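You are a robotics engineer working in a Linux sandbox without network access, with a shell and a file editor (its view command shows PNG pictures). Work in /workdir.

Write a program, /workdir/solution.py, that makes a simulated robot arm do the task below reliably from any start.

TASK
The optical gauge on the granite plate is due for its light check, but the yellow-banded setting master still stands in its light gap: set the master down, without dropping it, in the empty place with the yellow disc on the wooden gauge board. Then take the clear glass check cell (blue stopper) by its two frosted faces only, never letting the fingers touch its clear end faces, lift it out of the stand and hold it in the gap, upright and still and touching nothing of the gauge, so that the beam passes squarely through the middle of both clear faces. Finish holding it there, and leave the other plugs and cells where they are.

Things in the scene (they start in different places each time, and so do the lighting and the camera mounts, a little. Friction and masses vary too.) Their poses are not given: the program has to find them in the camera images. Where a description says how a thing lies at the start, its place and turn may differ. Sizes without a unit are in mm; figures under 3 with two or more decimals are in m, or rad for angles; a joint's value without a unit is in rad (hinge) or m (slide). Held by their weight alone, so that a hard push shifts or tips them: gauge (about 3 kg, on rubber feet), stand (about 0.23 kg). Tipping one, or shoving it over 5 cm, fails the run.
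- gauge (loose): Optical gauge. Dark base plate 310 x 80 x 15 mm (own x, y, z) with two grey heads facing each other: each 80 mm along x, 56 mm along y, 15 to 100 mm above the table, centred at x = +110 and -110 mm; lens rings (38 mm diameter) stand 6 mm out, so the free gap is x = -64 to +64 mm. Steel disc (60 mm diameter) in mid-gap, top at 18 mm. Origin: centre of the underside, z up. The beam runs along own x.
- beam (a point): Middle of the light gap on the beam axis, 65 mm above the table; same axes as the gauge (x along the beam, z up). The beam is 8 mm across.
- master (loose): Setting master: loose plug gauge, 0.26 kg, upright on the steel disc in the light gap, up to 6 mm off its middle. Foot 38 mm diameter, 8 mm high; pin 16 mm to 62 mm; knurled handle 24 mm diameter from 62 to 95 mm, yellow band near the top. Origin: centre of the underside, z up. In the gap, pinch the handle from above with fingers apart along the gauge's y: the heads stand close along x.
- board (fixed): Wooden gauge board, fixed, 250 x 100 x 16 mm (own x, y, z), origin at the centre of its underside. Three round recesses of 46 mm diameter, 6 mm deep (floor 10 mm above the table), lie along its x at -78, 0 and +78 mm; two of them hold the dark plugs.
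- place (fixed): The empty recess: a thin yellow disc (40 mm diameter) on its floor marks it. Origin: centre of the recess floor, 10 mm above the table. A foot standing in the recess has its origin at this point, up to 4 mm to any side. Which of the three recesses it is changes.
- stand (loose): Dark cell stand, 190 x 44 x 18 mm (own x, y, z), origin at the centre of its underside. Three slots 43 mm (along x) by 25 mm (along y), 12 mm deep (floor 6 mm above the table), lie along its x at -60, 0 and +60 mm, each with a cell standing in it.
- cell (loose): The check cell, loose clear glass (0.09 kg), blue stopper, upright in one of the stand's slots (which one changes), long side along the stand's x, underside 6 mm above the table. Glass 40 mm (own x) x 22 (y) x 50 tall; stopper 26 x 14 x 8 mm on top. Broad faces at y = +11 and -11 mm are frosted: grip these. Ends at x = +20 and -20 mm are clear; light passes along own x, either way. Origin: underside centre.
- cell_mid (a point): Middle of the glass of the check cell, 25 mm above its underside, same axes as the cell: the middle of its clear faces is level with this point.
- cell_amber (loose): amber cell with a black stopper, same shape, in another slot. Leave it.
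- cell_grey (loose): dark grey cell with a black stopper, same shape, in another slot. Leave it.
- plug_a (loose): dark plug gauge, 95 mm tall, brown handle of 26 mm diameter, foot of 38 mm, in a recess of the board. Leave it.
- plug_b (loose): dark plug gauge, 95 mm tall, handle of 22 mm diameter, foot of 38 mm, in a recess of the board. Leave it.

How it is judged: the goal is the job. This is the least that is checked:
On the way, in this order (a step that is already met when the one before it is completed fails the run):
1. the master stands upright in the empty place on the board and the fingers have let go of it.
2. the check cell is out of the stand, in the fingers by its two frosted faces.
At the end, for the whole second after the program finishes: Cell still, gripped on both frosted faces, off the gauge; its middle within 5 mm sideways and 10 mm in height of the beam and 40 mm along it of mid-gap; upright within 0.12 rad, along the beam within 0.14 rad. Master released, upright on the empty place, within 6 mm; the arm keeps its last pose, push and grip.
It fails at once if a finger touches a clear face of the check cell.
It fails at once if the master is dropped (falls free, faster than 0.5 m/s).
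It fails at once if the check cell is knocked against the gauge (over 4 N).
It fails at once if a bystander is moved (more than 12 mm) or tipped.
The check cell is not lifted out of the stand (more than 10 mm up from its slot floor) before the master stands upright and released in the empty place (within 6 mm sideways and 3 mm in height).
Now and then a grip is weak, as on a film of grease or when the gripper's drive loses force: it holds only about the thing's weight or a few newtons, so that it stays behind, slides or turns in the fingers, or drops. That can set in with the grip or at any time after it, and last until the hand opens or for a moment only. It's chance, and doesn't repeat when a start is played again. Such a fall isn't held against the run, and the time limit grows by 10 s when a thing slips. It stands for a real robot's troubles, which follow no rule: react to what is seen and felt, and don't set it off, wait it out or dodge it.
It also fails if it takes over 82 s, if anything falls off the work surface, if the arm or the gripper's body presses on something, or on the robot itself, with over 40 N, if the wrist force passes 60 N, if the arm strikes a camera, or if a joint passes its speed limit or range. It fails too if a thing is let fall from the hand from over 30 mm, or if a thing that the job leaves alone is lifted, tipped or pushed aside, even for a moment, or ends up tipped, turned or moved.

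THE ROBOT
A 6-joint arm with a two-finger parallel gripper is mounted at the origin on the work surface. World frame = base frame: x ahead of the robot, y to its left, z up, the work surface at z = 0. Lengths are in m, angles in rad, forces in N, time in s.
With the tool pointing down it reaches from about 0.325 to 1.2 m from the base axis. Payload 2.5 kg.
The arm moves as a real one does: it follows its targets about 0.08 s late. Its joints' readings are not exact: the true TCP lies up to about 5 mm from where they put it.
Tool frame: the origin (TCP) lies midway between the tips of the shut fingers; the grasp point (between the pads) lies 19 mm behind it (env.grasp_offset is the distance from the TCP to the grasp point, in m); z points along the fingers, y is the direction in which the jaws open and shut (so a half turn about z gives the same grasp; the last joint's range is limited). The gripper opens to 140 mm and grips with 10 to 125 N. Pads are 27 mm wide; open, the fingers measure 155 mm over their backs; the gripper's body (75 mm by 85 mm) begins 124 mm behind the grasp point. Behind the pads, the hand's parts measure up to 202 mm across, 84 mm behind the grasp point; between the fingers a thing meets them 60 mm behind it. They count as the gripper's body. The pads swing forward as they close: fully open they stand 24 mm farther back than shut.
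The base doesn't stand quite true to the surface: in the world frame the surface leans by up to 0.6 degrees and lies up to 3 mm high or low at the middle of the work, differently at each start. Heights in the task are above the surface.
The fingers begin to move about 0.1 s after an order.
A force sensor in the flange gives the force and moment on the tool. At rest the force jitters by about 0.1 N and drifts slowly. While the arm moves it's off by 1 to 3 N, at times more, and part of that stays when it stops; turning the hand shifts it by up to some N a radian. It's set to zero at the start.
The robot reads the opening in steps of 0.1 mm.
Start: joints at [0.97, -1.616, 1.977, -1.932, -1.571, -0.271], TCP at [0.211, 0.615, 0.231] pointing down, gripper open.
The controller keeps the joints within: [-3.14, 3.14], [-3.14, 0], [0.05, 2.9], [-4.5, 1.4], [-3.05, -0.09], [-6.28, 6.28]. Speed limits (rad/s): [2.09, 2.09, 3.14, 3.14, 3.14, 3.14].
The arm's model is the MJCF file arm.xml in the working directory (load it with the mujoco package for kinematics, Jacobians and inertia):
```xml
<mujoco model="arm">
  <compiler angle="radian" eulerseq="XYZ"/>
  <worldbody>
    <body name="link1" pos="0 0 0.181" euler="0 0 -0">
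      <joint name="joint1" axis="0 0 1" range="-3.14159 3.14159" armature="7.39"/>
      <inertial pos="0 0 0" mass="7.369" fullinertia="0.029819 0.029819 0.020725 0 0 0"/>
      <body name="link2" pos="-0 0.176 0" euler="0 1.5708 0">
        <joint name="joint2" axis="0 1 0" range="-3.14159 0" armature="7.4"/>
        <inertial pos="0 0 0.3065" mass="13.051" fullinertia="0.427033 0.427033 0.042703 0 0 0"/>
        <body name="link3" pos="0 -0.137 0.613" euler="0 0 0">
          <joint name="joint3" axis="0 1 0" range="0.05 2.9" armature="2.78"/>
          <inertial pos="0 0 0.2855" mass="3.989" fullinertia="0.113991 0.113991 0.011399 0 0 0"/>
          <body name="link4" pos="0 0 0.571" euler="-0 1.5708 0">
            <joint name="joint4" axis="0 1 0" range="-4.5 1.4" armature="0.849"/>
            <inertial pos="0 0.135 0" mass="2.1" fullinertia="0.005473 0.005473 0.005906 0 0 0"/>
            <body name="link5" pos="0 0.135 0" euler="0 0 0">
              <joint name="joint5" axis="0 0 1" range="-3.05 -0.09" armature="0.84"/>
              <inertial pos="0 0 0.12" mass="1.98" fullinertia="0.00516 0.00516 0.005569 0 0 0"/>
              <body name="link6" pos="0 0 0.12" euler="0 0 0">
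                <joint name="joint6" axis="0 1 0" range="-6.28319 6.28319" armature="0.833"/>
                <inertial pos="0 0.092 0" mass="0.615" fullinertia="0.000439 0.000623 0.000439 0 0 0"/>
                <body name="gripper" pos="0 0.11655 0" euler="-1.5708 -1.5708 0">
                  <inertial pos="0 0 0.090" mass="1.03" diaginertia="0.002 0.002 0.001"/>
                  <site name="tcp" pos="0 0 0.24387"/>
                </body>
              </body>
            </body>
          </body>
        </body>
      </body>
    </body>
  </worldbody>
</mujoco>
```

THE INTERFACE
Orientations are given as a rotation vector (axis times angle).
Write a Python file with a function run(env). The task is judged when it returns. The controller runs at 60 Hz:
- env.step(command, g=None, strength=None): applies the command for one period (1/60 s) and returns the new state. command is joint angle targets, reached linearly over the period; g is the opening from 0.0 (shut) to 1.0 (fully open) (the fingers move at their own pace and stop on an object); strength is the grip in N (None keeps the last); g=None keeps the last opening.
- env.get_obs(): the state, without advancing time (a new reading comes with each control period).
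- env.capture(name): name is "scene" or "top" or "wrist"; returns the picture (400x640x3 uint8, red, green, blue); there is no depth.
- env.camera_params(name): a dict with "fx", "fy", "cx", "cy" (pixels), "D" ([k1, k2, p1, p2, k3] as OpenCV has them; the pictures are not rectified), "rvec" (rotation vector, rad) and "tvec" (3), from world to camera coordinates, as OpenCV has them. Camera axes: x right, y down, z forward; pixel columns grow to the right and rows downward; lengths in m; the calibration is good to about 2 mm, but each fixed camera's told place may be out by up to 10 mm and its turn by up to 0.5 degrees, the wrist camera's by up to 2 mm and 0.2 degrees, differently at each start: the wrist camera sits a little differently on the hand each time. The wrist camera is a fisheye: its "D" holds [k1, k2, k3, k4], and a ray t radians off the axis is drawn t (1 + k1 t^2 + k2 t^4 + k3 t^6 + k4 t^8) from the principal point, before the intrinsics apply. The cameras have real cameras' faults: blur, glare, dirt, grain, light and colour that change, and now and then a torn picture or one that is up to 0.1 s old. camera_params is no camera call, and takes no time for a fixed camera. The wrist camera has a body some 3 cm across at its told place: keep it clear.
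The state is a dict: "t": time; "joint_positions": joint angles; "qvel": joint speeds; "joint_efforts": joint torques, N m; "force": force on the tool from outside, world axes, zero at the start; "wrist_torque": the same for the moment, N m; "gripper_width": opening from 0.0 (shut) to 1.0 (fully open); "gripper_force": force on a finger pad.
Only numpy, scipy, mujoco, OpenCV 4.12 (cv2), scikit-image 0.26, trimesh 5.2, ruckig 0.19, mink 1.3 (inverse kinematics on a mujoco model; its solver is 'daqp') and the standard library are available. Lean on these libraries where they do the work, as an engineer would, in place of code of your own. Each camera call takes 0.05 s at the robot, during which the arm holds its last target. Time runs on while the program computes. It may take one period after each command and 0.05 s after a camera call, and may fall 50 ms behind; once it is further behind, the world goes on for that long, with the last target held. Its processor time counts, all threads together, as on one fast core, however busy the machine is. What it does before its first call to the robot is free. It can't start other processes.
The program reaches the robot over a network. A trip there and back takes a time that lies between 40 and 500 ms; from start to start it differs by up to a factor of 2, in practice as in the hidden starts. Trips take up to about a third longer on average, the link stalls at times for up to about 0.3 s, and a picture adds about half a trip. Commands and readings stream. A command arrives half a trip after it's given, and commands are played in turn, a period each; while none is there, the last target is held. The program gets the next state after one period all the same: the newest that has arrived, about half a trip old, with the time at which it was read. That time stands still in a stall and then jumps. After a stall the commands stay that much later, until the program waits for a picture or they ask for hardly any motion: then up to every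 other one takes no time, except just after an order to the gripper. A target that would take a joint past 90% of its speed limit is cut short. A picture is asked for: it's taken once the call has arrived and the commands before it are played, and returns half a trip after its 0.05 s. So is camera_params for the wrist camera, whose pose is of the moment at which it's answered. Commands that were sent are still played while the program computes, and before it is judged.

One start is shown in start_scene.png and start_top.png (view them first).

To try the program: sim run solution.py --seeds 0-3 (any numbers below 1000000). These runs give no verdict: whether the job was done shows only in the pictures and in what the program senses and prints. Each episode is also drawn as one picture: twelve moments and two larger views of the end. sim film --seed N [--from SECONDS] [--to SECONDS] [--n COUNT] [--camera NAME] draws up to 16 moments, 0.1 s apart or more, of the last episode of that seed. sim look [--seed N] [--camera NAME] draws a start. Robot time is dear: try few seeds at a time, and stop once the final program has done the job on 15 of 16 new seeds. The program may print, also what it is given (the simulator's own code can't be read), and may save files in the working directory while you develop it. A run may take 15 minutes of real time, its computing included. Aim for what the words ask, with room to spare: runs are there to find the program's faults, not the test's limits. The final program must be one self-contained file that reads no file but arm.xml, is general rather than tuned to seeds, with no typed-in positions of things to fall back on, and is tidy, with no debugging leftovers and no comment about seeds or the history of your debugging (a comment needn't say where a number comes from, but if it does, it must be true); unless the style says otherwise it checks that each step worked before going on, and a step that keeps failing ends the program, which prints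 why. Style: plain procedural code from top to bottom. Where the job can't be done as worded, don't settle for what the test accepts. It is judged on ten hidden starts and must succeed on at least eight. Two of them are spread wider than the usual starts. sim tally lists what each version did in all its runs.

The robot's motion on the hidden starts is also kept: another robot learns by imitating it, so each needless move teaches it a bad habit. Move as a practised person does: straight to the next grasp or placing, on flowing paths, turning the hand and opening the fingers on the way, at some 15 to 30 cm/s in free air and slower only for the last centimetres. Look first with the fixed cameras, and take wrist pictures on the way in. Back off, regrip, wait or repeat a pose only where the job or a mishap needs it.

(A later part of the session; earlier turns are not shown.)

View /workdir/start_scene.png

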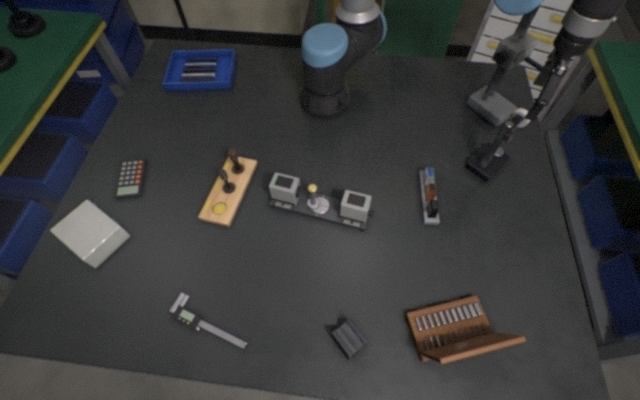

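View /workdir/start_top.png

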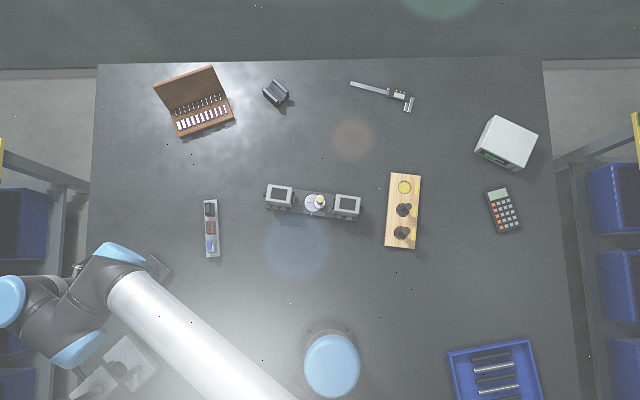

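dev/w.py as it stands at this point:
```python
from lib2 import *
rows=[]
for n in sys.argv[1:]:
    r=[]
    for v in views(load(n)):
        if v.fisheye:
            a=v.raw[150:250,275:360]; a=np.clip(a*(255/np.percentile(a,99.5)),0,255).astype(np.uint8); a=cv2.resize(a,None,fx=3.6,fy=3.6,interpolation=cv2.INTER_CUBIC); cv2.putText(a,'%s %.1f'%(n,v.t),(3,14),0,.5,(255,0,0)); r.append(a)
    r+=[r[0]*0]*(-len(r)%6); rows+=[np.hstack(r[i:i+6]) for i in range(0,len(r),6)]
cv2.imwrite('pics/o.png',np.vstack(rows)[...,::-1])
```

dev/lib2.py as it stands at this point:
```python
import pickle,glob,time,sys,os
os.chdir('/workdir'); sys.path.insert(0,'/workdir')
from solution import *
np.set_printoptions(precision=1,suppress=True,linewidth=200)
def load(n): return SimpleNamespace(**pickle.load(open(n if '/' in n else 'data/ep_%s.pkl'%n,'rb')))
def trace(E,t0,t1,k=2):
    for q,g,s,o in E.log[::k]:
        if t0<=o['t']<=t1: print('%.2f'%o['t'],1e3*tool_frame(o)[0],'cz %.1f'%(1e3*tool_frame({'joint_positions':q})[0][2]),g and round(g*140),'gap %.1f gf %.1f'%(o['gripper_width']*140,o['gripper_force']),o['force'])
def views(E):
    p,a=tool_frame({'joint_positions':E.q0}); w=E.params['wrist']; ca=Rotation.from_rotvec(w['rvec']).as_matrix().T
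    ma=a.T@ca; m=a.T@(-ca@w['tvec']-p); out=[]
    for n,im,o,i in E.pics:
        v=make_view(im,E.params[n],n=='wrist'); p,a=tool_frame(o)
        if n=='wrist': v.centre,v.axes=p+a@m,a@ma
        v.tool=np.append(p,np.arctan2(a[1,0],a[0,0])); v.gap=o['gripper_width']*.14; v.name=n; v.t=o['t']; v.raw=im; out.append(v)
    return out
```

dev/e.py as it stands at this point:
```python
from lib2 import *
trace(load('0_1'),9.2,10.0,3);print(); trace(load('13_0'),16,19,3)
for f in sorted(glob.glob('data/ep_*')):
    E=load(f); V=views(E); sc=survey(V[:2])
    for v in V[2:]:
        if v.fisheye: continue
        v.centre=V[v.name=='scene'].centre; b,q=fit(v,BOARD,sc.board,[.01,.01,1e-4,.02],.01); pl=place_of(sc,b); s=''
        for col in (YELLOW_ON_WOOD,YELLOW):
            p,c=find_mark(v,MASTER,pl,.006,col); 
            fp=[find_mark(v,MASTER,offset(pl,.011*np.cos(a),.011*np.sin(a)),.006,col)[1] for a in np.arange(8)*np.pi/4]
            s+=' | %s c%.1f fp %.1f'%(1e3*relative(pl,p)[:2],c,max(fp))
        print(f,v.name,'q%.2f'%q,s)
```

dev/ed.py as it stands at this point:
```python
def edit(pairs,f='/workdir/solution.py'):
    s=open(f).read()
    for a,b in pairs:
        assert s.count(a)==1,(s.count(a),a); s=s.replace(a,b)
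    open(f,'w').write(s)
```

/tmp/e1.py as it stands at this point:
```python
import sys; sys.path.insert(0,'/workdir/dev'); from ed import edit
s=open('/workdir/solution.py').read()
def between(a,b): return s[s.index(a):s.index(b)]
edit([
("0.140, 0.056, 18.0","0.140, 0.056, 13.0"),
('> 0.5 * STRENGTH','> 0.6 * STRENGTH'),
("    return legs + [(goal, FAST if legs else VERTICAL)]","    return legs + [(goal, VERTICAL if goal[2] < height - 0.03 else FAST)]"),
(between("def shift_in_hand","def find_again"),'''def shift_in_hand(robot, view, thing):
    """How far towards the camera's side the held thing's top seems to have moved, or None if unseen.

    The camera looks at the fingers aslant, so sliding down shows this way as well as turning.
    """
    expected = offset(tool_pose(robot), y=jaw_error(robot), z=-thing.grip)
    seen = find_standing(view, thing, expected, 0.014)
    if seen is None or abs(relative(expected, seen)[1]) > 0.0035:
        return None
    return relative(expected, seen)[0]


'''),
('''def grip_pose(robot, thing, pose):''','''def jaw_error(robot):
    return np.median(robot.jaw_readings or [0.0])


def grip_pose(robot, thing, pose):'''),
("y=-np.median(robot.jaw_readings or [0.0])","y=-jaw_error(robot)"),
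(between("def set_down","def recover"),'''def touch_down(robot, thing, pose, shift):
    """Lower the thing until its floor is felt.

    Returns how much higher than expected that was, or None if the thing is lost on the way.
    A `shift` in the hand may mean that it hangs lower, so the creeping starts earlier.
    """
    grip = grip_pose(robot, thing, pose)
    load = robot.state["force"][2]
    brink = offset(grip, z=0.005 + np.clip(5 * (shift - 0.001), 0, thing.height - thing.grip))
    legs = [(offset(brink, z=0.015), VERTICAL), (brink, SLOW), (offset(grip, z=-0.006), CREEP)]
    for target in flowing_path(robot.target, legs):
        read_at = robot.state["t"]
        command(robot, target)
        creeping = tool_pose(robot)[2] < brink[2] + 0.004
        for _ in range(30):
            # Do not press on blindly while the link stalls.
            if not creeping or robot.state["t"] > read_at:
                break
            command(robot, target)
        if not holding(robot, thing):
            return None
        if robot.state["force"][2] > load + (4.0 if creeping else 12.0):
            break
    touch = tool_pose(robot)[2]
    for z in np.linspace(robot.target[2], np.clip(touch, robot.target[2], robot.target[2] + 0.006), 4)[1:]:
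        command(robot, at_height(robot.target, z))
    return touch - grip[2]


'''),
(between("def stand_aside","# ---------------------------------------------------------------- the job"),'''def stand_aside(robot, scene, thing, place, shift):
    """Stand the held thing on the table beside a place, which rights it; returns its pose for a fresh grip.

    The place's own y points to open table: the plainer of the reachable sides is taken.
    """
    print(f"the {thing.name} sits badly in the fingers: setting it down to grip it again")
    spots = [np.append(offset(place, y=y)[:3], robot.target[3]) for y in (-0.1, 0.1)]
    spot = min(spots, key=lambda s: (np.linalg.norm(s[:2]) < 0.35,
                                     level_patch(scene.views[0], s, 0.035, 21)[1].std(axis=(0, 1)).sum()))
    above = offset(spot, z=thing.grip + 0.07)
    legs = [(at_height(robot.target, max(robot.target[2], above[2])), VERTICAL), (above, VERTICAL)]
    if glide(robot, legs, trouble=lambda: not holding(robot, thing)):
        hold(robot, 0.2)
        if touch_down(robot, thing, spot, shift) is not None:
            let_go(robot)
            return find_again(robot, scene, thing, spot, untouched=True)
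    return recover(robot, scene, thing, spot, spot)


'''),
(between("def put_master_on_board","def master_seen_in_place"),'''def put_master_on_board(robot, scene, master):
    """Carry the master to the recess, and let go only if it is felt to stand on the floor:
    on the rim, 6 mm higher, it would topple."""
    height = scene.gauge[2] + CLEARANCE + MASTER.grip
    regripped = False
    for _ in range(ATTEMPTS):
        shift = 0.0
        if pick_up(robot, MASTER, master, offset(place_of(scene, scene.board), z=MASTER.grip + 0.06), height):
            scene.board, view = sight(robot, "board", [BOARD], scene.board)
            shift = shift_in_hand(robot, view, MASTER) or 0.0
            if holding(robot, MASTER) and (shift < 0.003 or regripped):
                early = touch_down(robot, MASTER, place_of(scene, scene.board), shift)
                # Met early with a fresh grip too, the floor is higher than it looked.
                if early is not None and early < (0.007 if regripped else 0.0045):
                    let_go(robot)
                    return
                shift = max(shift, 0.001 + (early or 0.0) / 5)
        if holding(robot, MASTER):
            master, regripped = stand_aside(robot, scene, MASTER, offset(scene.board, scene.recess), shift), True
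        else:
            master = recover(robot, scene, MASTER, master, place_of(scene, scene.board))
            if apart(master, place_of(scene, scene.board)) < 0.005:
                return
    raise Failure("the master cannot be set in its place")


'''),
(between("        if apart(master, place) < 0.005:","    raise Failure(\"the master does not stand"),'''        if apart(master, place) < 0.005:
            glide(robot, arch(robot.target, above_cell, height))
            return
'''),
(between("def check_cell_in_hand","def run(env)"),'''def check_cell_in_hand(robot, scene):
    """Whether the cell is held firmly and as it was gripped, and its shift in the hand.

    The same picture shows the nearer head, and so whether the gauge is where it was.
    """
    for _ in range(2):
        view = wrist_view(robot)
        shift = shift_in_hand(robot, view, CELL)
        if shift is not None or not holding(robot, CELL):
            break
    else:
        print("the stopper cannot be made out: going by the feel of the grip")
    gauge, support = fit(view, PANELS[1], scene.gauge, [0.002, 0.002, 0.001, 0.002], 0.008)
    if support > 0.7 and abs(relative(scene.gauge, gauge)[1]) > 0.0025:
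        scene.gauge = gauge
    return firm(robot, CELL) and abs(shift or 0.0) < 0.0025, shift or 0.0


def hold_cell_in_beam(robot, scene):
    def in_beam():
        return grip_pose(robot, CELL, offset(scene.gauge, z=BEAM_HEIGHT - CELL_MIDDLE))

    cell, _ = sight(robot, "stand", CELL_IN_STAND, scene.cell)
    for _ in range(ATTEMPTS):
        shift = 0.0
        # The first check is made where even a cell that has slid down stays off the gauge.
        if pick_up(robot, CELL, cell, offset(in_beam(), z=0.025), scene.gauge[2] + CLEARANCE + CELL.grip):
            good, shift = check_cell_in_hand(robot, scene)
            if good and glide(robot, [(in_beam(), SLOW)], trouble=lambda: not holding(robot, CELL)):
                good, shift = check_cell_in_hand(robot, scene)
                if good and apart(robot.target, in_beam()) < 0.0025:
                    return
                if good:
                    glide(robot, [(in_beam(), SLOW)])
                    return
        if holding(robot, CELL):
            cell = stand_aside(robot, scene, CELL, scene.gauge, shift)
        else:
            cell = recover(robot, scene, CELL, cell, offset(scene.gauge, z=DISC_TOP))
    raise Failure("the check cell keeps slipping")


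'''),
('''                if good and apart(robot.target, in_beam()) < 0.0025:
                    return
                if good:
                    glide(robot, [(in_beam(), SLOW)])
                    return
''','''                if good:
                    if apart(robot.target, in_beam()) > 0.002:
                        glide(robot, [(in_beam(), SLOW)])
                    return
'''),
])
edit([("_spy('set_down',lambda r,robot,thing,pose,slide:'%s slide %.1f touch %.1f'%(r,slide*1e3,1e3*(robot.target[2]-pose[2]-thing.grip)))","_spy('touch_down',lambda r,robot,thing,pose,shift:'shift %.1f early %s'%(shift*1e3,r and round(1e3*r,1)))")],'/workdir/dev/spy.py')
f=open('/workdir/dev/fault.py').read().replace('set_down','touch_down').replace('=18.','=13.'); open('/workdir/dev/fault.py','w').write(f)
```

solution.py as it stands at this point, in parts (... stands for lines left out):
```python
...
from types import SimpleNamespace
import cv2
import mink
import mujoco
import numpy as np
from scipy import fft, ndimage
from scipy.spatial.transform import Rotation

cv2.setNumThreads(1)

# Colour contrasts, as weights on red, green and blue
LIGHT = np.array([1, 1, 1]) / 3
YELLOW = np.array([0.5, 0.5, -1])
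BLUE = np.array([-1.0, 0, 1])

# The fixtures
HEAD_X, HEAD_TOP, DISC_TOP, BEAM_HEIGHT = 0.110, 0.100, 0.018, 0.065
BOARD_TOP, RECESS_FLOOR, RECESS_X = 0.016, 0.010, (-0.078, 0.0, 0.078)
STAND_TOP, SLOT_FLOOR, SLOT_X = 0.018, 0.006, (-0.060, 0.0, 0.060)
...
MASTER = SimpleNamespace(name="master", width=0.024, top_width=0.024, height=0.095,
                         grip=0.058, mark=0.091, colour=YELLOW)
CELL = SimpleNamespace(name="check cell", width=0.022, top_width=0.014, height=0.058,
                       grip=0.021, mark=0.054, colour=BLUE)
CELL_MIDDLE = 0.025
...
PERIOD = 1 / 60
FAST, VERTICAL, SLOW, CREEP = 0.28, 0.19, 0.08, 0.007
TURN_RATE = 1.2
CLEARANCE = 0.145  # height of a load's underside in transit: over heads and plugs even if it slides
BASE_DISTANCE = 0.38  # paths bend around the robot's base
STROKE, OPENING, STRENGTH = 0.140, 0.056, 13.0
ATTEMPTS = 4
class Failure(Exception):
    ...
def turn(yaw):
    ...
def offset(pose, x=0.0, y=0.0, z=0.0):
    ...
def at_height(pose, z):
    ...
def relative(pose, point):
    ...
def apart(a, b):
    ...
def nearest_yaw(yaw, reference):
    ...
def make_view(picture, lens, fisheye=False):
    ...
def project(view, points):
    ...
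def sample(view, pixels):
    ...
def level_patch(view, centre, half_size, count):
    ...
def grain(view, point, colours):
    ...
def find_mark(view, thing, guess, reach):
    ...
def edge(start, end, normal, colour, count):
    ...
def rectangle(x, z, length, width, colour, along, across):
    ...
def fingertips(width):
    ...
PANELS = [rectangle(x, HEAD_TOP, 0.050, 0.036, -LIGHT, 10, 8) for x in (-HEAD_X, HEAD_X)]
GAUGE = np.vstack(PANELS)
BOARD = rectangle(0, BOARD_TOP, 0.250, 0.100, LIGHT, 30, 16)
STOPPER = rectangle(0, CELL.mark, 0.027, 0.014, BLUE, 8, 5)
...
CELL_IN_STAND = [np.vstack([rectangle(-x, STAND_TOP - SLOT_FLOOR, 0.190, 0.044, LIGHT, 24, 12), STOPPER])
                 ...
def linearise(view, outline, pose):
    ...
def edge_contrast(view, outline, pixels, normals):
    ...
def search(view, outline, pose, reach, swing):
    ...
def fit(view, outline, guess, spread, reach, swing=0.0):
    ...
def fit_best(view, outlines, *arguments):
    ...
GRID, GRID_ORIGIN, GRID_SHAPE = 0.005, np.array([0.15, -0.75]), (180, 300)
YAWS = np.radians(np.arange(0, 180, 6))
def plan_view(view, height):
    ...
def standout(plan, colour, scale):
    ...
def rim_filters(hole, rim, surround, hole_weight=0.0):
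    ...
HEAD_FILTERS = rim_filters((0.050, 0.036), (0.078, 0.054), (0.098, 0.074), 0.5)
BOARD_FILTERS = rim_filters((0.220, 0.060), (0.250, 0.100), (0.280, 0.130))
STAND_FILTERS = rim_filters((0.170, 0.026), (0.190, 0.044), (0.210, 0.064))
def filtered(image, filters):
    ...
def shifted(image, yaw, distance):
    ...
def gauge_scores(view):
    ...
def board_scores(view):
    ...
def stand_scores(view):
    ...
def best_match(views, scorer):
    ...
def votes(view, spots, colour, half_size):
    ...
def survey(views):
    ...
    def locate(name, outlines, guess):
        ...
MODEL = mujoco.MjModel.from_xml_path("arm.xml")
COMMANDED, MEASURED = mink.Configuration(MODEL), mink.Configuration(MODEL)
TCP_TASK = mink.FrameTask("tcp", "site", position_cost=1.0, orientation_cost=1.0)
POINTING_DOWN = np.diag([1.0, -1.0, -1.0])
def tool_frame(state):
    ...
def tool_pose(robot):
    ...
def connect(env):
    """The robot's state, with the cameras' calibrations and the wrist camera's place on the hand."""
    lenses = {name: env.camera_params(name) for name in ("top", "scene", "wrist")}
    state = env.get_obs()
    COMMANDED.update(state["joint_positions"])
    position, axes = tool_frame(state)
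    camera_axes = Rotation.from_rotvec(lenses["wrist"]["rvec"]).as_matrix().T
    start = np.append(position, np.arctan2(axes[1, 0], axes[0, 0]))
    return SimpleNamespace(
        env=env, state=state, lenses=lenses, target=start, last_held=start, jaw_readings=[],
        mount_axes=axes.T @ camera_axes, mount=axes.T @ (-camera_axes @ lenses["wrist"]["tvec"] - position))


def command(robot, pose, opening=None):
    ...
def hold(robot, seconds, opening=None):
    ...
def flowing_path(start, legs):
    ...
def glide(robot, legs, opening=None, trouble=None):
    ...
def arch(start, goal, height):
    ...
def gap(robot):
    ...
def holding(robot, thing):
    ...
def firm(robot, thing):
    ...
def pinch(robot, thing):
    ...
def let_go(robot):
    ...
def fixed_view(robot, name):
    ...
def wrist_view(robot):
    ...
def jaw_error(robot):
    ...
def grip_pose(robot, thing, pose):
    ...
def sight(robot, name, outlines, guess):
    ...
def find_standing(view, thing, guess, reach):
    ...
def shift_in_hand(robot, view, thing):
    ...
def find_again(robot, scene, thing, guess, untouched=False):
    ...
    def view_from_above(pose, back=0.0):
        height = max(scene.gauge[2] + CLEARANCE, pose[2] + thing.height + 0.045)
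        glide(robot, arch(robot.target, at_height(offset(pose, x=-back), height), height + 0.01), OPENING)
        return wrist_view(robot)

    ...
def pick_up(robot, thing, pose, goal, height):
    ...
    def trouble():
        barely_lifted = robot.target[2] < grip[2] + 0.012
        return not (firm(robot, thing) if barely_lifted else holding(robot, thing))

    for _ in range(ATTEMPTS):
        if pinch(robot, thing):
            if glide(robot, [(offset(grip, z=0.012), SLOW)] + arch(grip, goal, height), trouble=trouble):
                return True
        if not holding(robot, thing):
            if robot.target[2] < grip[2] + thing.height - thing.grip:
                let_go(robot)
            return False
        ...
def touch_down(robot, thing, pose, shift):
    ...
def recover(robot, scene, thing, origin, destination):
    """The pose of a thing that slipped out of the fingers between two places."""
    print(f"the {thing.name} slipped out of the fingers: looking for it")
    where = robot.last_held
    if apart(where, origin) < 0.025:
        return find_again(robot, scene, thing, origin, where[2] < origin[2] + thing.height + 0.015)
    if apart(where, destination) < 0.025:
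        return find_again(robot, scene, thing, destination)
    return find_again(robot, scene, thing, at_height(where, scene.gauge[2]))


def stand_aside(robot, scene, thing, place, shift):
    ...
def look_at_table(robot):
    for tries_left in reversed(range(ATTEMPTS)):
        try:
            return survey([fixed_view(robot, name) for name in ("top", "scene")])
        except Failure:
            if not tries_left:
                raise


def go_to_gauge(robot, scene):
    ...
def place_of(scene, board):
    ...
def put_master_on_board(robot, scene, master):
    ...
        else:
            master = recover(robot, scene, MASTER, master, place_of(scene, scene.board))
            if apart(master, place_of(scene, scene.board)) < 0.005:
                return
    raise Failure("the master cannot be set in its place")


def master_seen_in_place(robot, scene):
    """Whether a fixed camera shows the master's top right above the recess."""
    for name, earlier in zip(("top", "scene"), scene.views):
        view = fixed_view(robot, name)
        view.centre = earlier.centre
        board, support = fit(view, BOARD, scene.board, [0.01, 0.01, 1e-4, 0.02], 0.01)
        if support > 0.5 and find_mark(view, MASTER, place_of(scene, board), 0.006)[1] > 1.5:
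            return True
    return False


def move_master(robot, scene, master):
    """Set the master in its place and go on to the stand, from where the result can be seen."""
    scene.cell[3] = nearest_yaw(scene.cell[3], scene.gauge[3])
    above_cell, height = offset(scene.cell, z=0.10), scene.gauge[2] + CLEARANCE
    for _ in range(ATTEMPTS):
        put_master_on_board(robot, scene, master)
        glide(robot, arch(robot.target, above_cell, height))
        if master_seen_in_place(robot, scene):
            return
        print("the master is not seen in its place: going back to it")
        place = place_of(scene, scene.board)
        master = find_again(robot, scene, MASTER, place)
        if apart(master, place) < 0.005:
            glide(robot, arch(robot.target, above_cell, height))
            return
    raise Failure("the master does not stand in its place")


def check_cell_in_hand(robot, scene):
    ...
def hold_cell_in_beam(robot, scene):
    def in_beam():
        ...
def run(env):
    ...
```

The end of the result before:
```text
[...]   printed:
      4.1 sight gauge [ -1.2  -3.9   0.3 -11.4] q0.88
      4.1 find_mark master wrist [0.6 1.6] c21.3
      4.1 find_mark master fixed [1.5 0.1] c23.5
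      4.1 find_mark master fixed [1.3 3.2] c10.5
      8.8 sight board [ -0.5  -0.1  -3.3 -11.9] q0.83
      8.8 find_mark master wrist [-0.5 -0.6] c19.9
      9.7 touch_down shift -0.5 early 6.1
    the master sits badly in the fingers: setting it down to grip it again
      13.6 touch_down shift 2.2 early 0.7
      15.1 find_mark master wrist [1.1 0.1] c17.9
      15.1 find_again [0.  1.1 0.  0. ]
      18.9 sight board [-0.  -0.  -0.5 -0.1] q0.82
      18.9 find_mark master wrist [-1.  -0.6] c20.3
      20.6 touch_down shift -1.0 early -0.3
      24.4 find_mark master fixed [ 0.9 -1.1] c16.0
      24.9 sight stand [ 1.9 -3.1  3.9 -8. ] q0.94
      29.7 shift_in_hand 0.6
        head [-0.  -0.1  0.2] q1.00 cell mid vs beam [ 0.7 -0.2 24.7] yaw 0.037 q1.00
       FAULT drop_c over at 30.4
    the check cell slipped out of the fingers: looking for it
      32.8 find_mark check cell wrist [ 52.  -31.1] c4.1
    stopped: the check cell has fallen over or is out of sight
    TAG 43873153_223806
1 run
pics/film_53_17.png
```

```bash
cd /workdir; python dev/w.py 16_1 17_1; cd dev; python -c "
from lib2 import *
trace(load('17_1'),29.7,31.2,3)"
```

View /workdir/pics/o.png

View /workdir/pics/film_53_17.png

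```text
29.73 [606.6  35.5  86.2] cz 86.2 None gap 21.4 gf 13.5 [-0.1  0.1 -0. ]
29.77 [606.6  35.5  86.2] cz 86.1 None gap 21.4 gf 13.5 [-0.   0.  -0.1]
29.82 [606.6  35.5  86.2] cz 85.8 None gap 21.4 gf 13.5 [-0. -0. -0.]
29.89 [606.6  35.5  86.2] cz 84.9 None gap 21.4 gf 13.5 [-0.2 -0.1 -0.1]
29.93 [606.6  35.5  86.1] cz 83.5 None gap 21.4 gf 13.5 [-0.4  0.  -0.1]
29.98 [606.7  35.5  85.9] cz 81.4 None gap 21.4 gf 13.5 [-0.8 -0.1 -0.3]
30.03 [606.7  35.5  85.3] cz 78.6 None gap 21.4 gf 13.5 [-0.5 -0.3  0.5]
30.07 [606.7  35.5  84.5] cz 75.3 None gap 21.4 gf 13.5 [-0.6  0.4  0.4]
30.13 [606.8  35.4  82.6] cz 71.9 None gap 21.4 gf 13.5 [-0.3  0.4  1. ]
30.18 [606.8  35.4  80.3] cz 68.6 None gap 21.4 gf 13.5 [-0.4  0.6  0.9]
30.22 [606.7  35.4  78.4] cz 65.9 26 gap 21.4 gf 13.5 [-0.2  0.3  0.2]
30.28 [606.7  35.5  74. ] cz 63.9 26 gap 21.4 gf 13.5 [-0.4  0.3  0.4]
30.33 [606.6  35.5  70.6] cz 62.5 26 gap 21.4 gf 13.5 [-0.2  0.3 -0.4]
30.38 [606.5  35.5  67.5] cz 61.7 26 gap 21.4 gf 13.5 [ 0.   0.2 -0.2]
30.43 [606.4  35.5  65.4] cz 61.4 0.0 gap 25.3 gf 0.0 [-0.   0.4  0.8]
30.48 [606.4  35.5  63.5] cz 61.3 None gap 26.0 gf 0.0 [0.  0.1 0.7]
30.53 [606.4  35.5  62.1] cz 61.2 None gap 26.0 gf 0.0 [0.2 0.5 0.5]
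30.57 [606.4  35.5  61.7] cz 61.2 None gap 26.0 gf 0.0 [0.2 0.4 0.6]
30.62 [606.5  35.5  61.3] cz 61.2 None gap 26.0 gf 0.0 [-0.1  0.3  0.7]
30.68 [606.6  35.4  61.3] cz 61.4 None gap 20.9 gf 15.8 [-0.5  0.5  3.7]
30.73 [606.7  35.4  61.3] cz 62.3 None gap 20.9 gf 15.8 [-1.   0.5  3.2]
30.78 [606.7  35.4  61.3] cz 64.6 None gap 20.9 gf 15.7 [-0.8  0.1  2.8]
30.83 [606.6  35.4  61.4] cz 68.8 None gap 20.9 gf 15.5 [-0.   0.1  0.1]
30.88 [606.4  35.5  61.8] cz 75.4 None gap 20.9 gf 15.5 [-0.3 -0.  -1. ]
30.93 [606.3  35.5  63.2] cz 84.4 None gap 20.9 gf 15.5 [ 0.4  0.4 -2.2]
30.98 [606.1  35.5  66.2] cz 95.3 None gap 20.9 gf 15.5 [-0.1  0.8 -2.8]
31.03 [605.9  35.6  71.3] cz 107.1 56 gap 20.9 gf 15.5 [ 0.6 -0.  -3.1]
31.08 [605.8  35.6  78.7] cz 118.5 56 gap 20.9 gf 15.5 [ 0.5 -0.2 -3.7]
31.13 [605.8  35.6  88.4] cz 128.2 56 gap 20.9 gf 15.5 [ 0.5  0.7 -2.3]
31.18 [605.8  35.6  99.6] cz 135.6 56 gap 20.9 gf 15.5 [-1.   0.1 -2.8]
```

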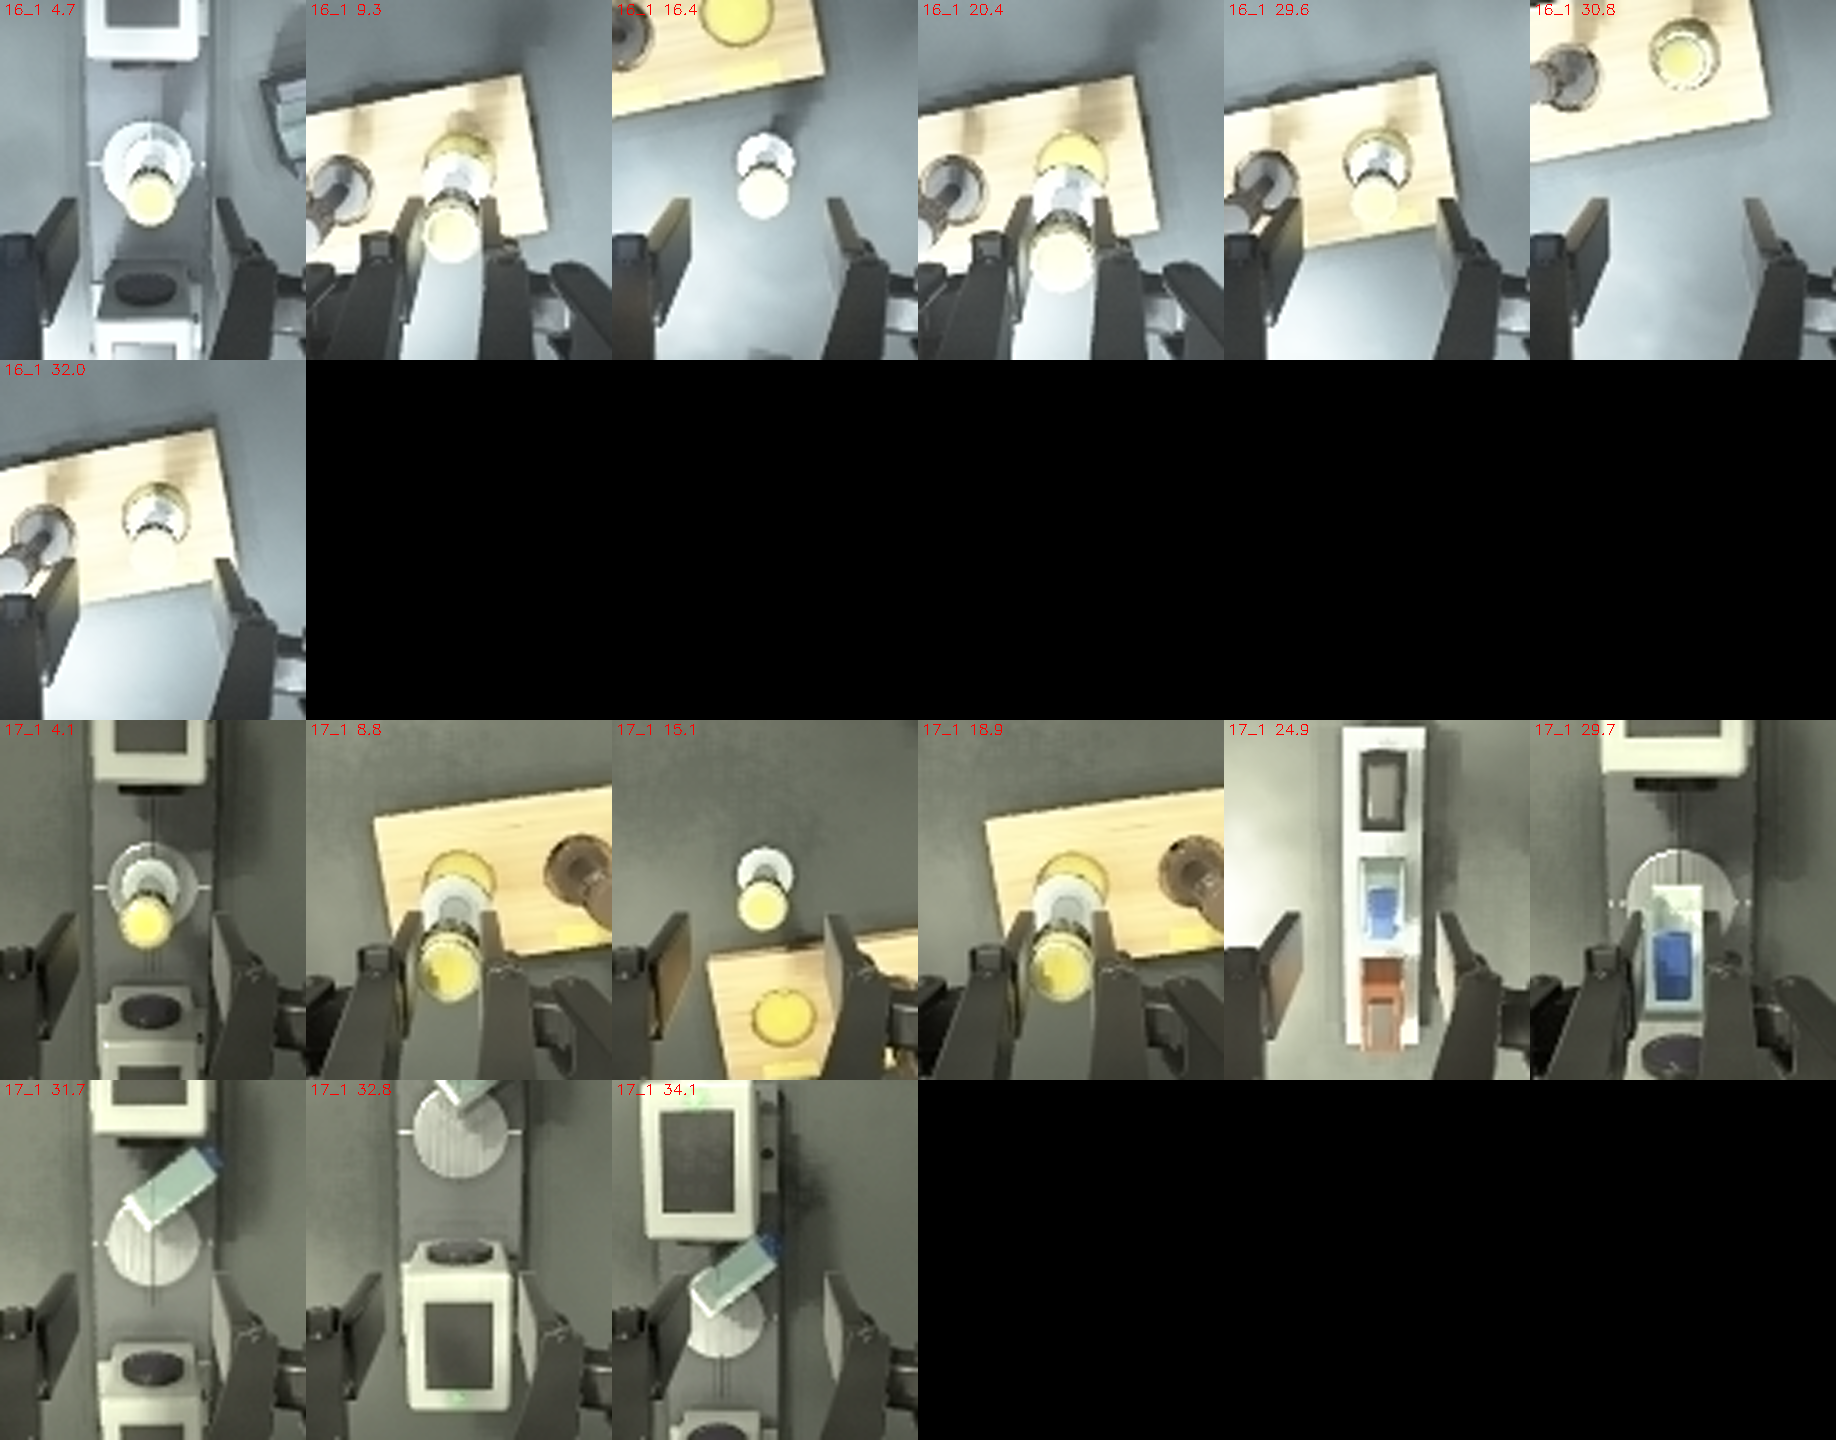

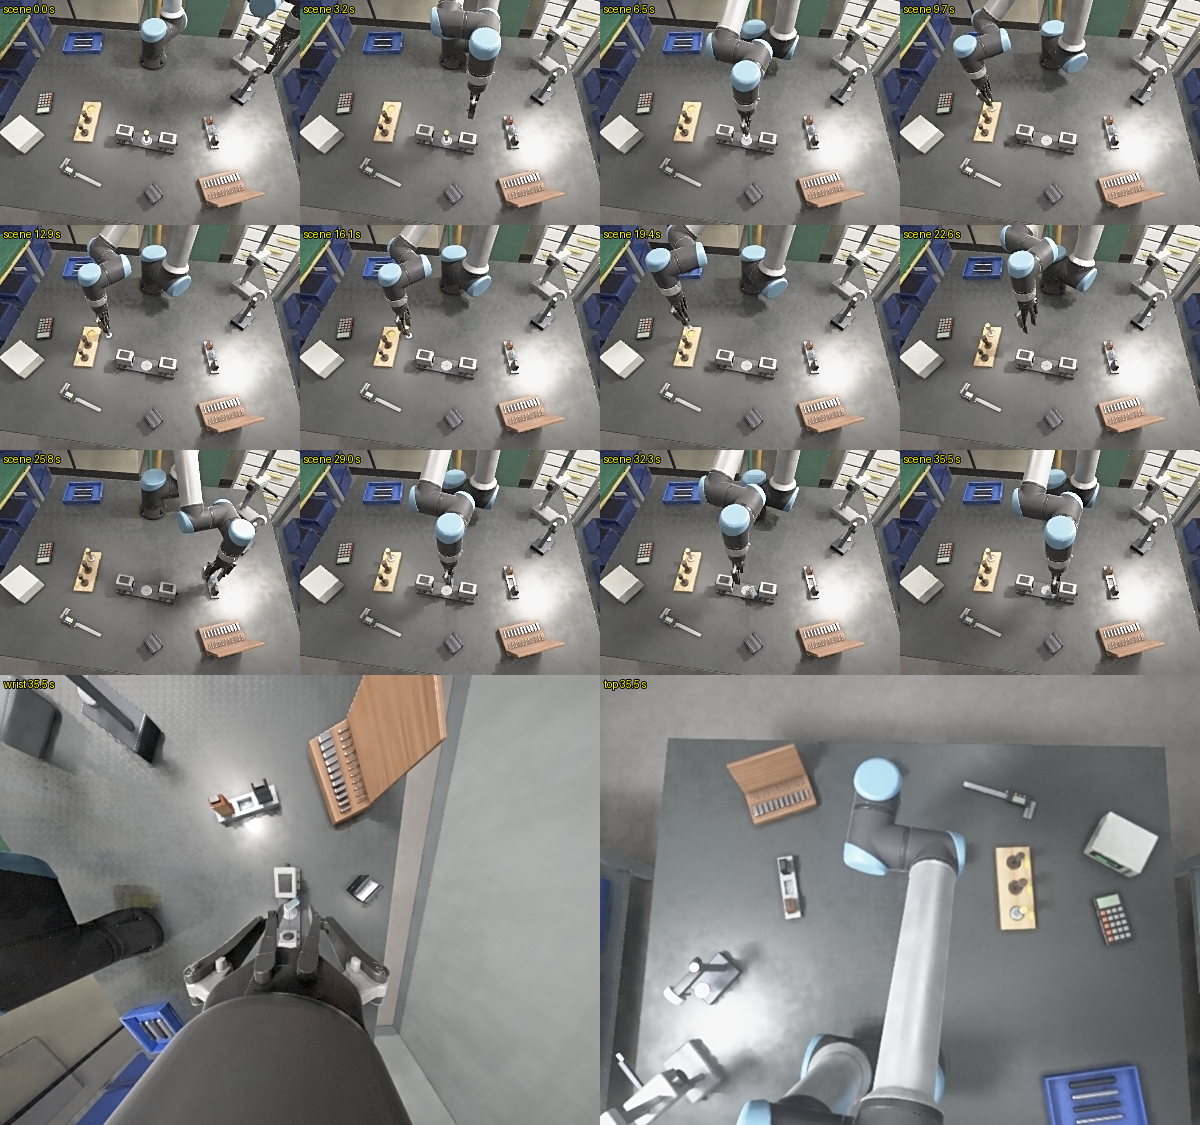

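```bash
cd /workdir; cat > dev/e.py <<'E'
from lib2 import *
for f in sorted(glob.glob('data/ep_*')):
    E=load(f); V=views(E); sc=survey(V[:2]); s=f[8:-4].ljust(6); seen=set()
    for v in V[2:]:
        if v.fisheye or v.name in seen: continue
        seen.add(v.name); e=V[v.name=='scene']
        v.centre=e.centre; b,q=fit(e,BOARD,sc.board,[.01,.01,1e-4,.02],.01); pl=place_of(sc,b)
        y=[np.mean(level_patch(w,pl,.008,5)[1]@YELLOW) for w in (e,v)]
        s+=' | %s q%.2f before %.0f after %.0f ratio %.2f cap %.1f'%(v.name,q,*y,y[1]/y[0],find_mark(v,MASTER,pl,.006)[1])
    print(s)
E
python dev/e.py
```

```text
0_0    | scene q0.79 before 73 after 15 ratio 0.21 cap 0.0
0_1    | top q1.00 before 100 after 6 ratio 0.06 cap 12.6
10_0   | scene q0.90 before 54 after 3 ratio 0.06 cap 3.7
11_0   | scene q0.89 before 50 after 11 ratio 0.21 cap 4.2
12_0   | top q1.00 before 66 after 1 ratio 0.02 cap 3.0
13_0   | top q1.00 before 104 after -5 ratio -0.05 cap 3.2
14_0   | top q1.00 before 80 after -11 ratio -0.14 cap 5.9
15_0   | top q1.00 before 71 after 8 ratio 0.12 cap 7.3
16_0   | top q1.00 before 85 after 87 ratio 1.03 cap 0.0 | scene q0.88 before 36 after 36 ratio 0.98 cap 0.0
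16_1   | top q1.00 before 85 after 5 ratio 0.06 cap 1.5 | scene q0.88 before 36 after 3 ratio 0.07 cap 0.0
17_0   | top q1.00 before 104 after 106 ratio 1.02 cap 0.0 | scene q0.96 before 64 after 59 ratio 0.92 cap 0.0
17_1   | top q1.00 before 104 after -15 ratio -0.14 cap 15.9
1_0    | scene q0.94 before 50 after 5 ratio 0.11 cap 5.3 | top q1.00 before 81 after -7 ratio -0.08 cap 7.8
2_0    | scene q0.86 before 80 after 11 ratio 0.13 cap 5.1 | top q1.00 before 116 after 5 ratio 0.05 cap 3.3
3_0    | scene q0.71 before 90 after 14 ratio 0.16 cap 0.0 | top q1.00 before 102 after -6 ratio -0.06 cap 8.1
4_0    | scene q0.77 before 48 after 4 ratio 0.09 cap 4.8
5_0    | scene q0.89 before 63 after 7 ratio 0.12 cap 2.1
6_0    | scene q0.94 before 79 after 13 ratio 0.17 cap 7.8
7_0    | scene q0.90 before 40 after 3 ratio 0.08 cap 4.7
8_0    | scene q0.88 before 61 after -2 ratio -0.03 cap 0.0
9_0    | scene q0.92 before 83 after 17 ratio 0.21 cap 10.3
```

```bash
cd /workdir; cat > /tmp/e1.py <<'E'
import sys; sys.path.insert(0,'/workdir/dev'); from ed import edit
s=open('/workdir/solution.py').read()
def between(a,b): return s[s.index(a):s.index(b)]
edit([
(between("def master_seen_in_place","def move_master"),'''def master_seen_in_place(robot, scene):
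    """Whether the master's foot now hides the yellow disc from the camera that showed it best."""
    def yellowness(view):
        return np.mean(level_patch(view, place_of(scene, scene.board), 0.008, 5)[1] @ YELLOW)

    name, before = max(zip(FIXED_CAMERAS, scene.views), key=lambda pair: yellowness(pair[1]))
    after = fixed_view(robot, name)
    after.centre = before.centre
    return yellowness(after) < 0.45 * yellowness(before)


'''),
('for name in ("top", "scene")])','for name in FIXED_CAMERAS])'),
('for name in ("top", "scene", "wrist")}','for name in (*FIXED_CAMERAS, "wrist")}'),
("# Colour contrasts,",'FIXED_CAMERAS = ("top", "scene")\n\n# Colour contrasts,'),
('''            if robot.target[2] < grip[2] + thing.height - thing.grip:
                let_go(robot)
''',''),
('''    where = robot.last_held
''','''    where = robot.last_held
    let_go(robot)
'''),
("height + 0.01), OPENING)","height + 0.01))"),
])
E
python /tmp/e1.py; . dev/t.sh;  t "['slide_c']" 16 4;  t "['drop_m','drop_c']" 18
```

```text
seed 16: ran (32.3 s, 0.27 s of it while the program computed)
  peaks (forces smoothed over 0.04 s; joint_speed as a share of its limit): {'wrist_N': 18.99, 'joint_speed': 0.49}
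  printed:
      4.7 sight gauge [-4.3 -0.8  0.5 -4.6] q0.84
      4.7 find_mark master wrist [-0.3 -4.7] c11.5
      4.7 find_mark master fixed [ 2.1 -5.2] c4.6
      4.7 find_mark master fixed [ 0.2 -2.3] c7.6
      9.3 sight board [-0.1  1.2  2.4 -4.9] q0.73
      9.3 find_mark master wrist [1.4 1.7] c3.3
      11.2 touch_down shift 0.0 early -1.4
      15.5 sight stand [-0.6  0.7 -1.7  2.2] q0.98
       FAULT slide_c over at 18.7
      20.3 shift_in_hand 5.1
        head [ 0.  -0.3 -0. ] q1.00 cell mid vs beam [ 5.  -0.7 24.9] yaw 0.031 q0.81
    the check cell sits badly in the fingers: setting it down to grip it again
      23.9 touch_down shift 5.1 early 16.9
      25.5 find_again [ -0.4  -1.   -0.  -13.7]
      29.7 shift_in_hand 2.2
        head [ 0.1 -0.3  0. ] q1.00 cell mid vs beam [ 2.1  0.4 24.8] yaw 0.036 q1.00
      30.9 shift_in_hand 2.2
        head [ 0.1 -0.3 -0. ] q1.00 cell mid vs beam [ 2.1  0.4 -0.1] yaw 0.032 q1.00
    done: the master is in its place and the check cell is in the beam
    TAG 42181543_223901
1 run
pics/film_54_16.png
seed 18: ran (15.44 s, 0.28 s of it while the program computed)
  peaks (forces smoothed over 0.04 s; joint_speed as a share of its limit): {'wrist_N': 4.59, 'joint_speed': 0.35}
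  printed:
      4.8 sight gauge [-7.8 -6.5  0.3 -5. ] q0.95
      4.8 find_mark master wrist [2.2 0.6] c20.2
      4.8 find_mark master fixed [ 4.3 -1.2] c4.1
      4.8 find_mark master fixed [0.9 2.6] c5.7
      9.6 sight board [ 1.1 -2.7 -1.6 -1.5] q0.77
      9.6 find_mark master wrist [-0.1  0.5] c3.7
       FAULT drop_m over at 9.8
      10.1 touch_down shift -0.1 early None
    the master slipped out of the fingers: looking for it
      11.7 find_mark master wrist [0. 0.] c0.0
      12.9 find_mark master wrist [ 2.5 -2.8] c6.5
      14.1 find_mark master wrist [0. 0.] c0.0
    stopped: the master has fallen over or is out of sight
    TAG 33671412_223913
1 run
pics/film_55_18.png
```

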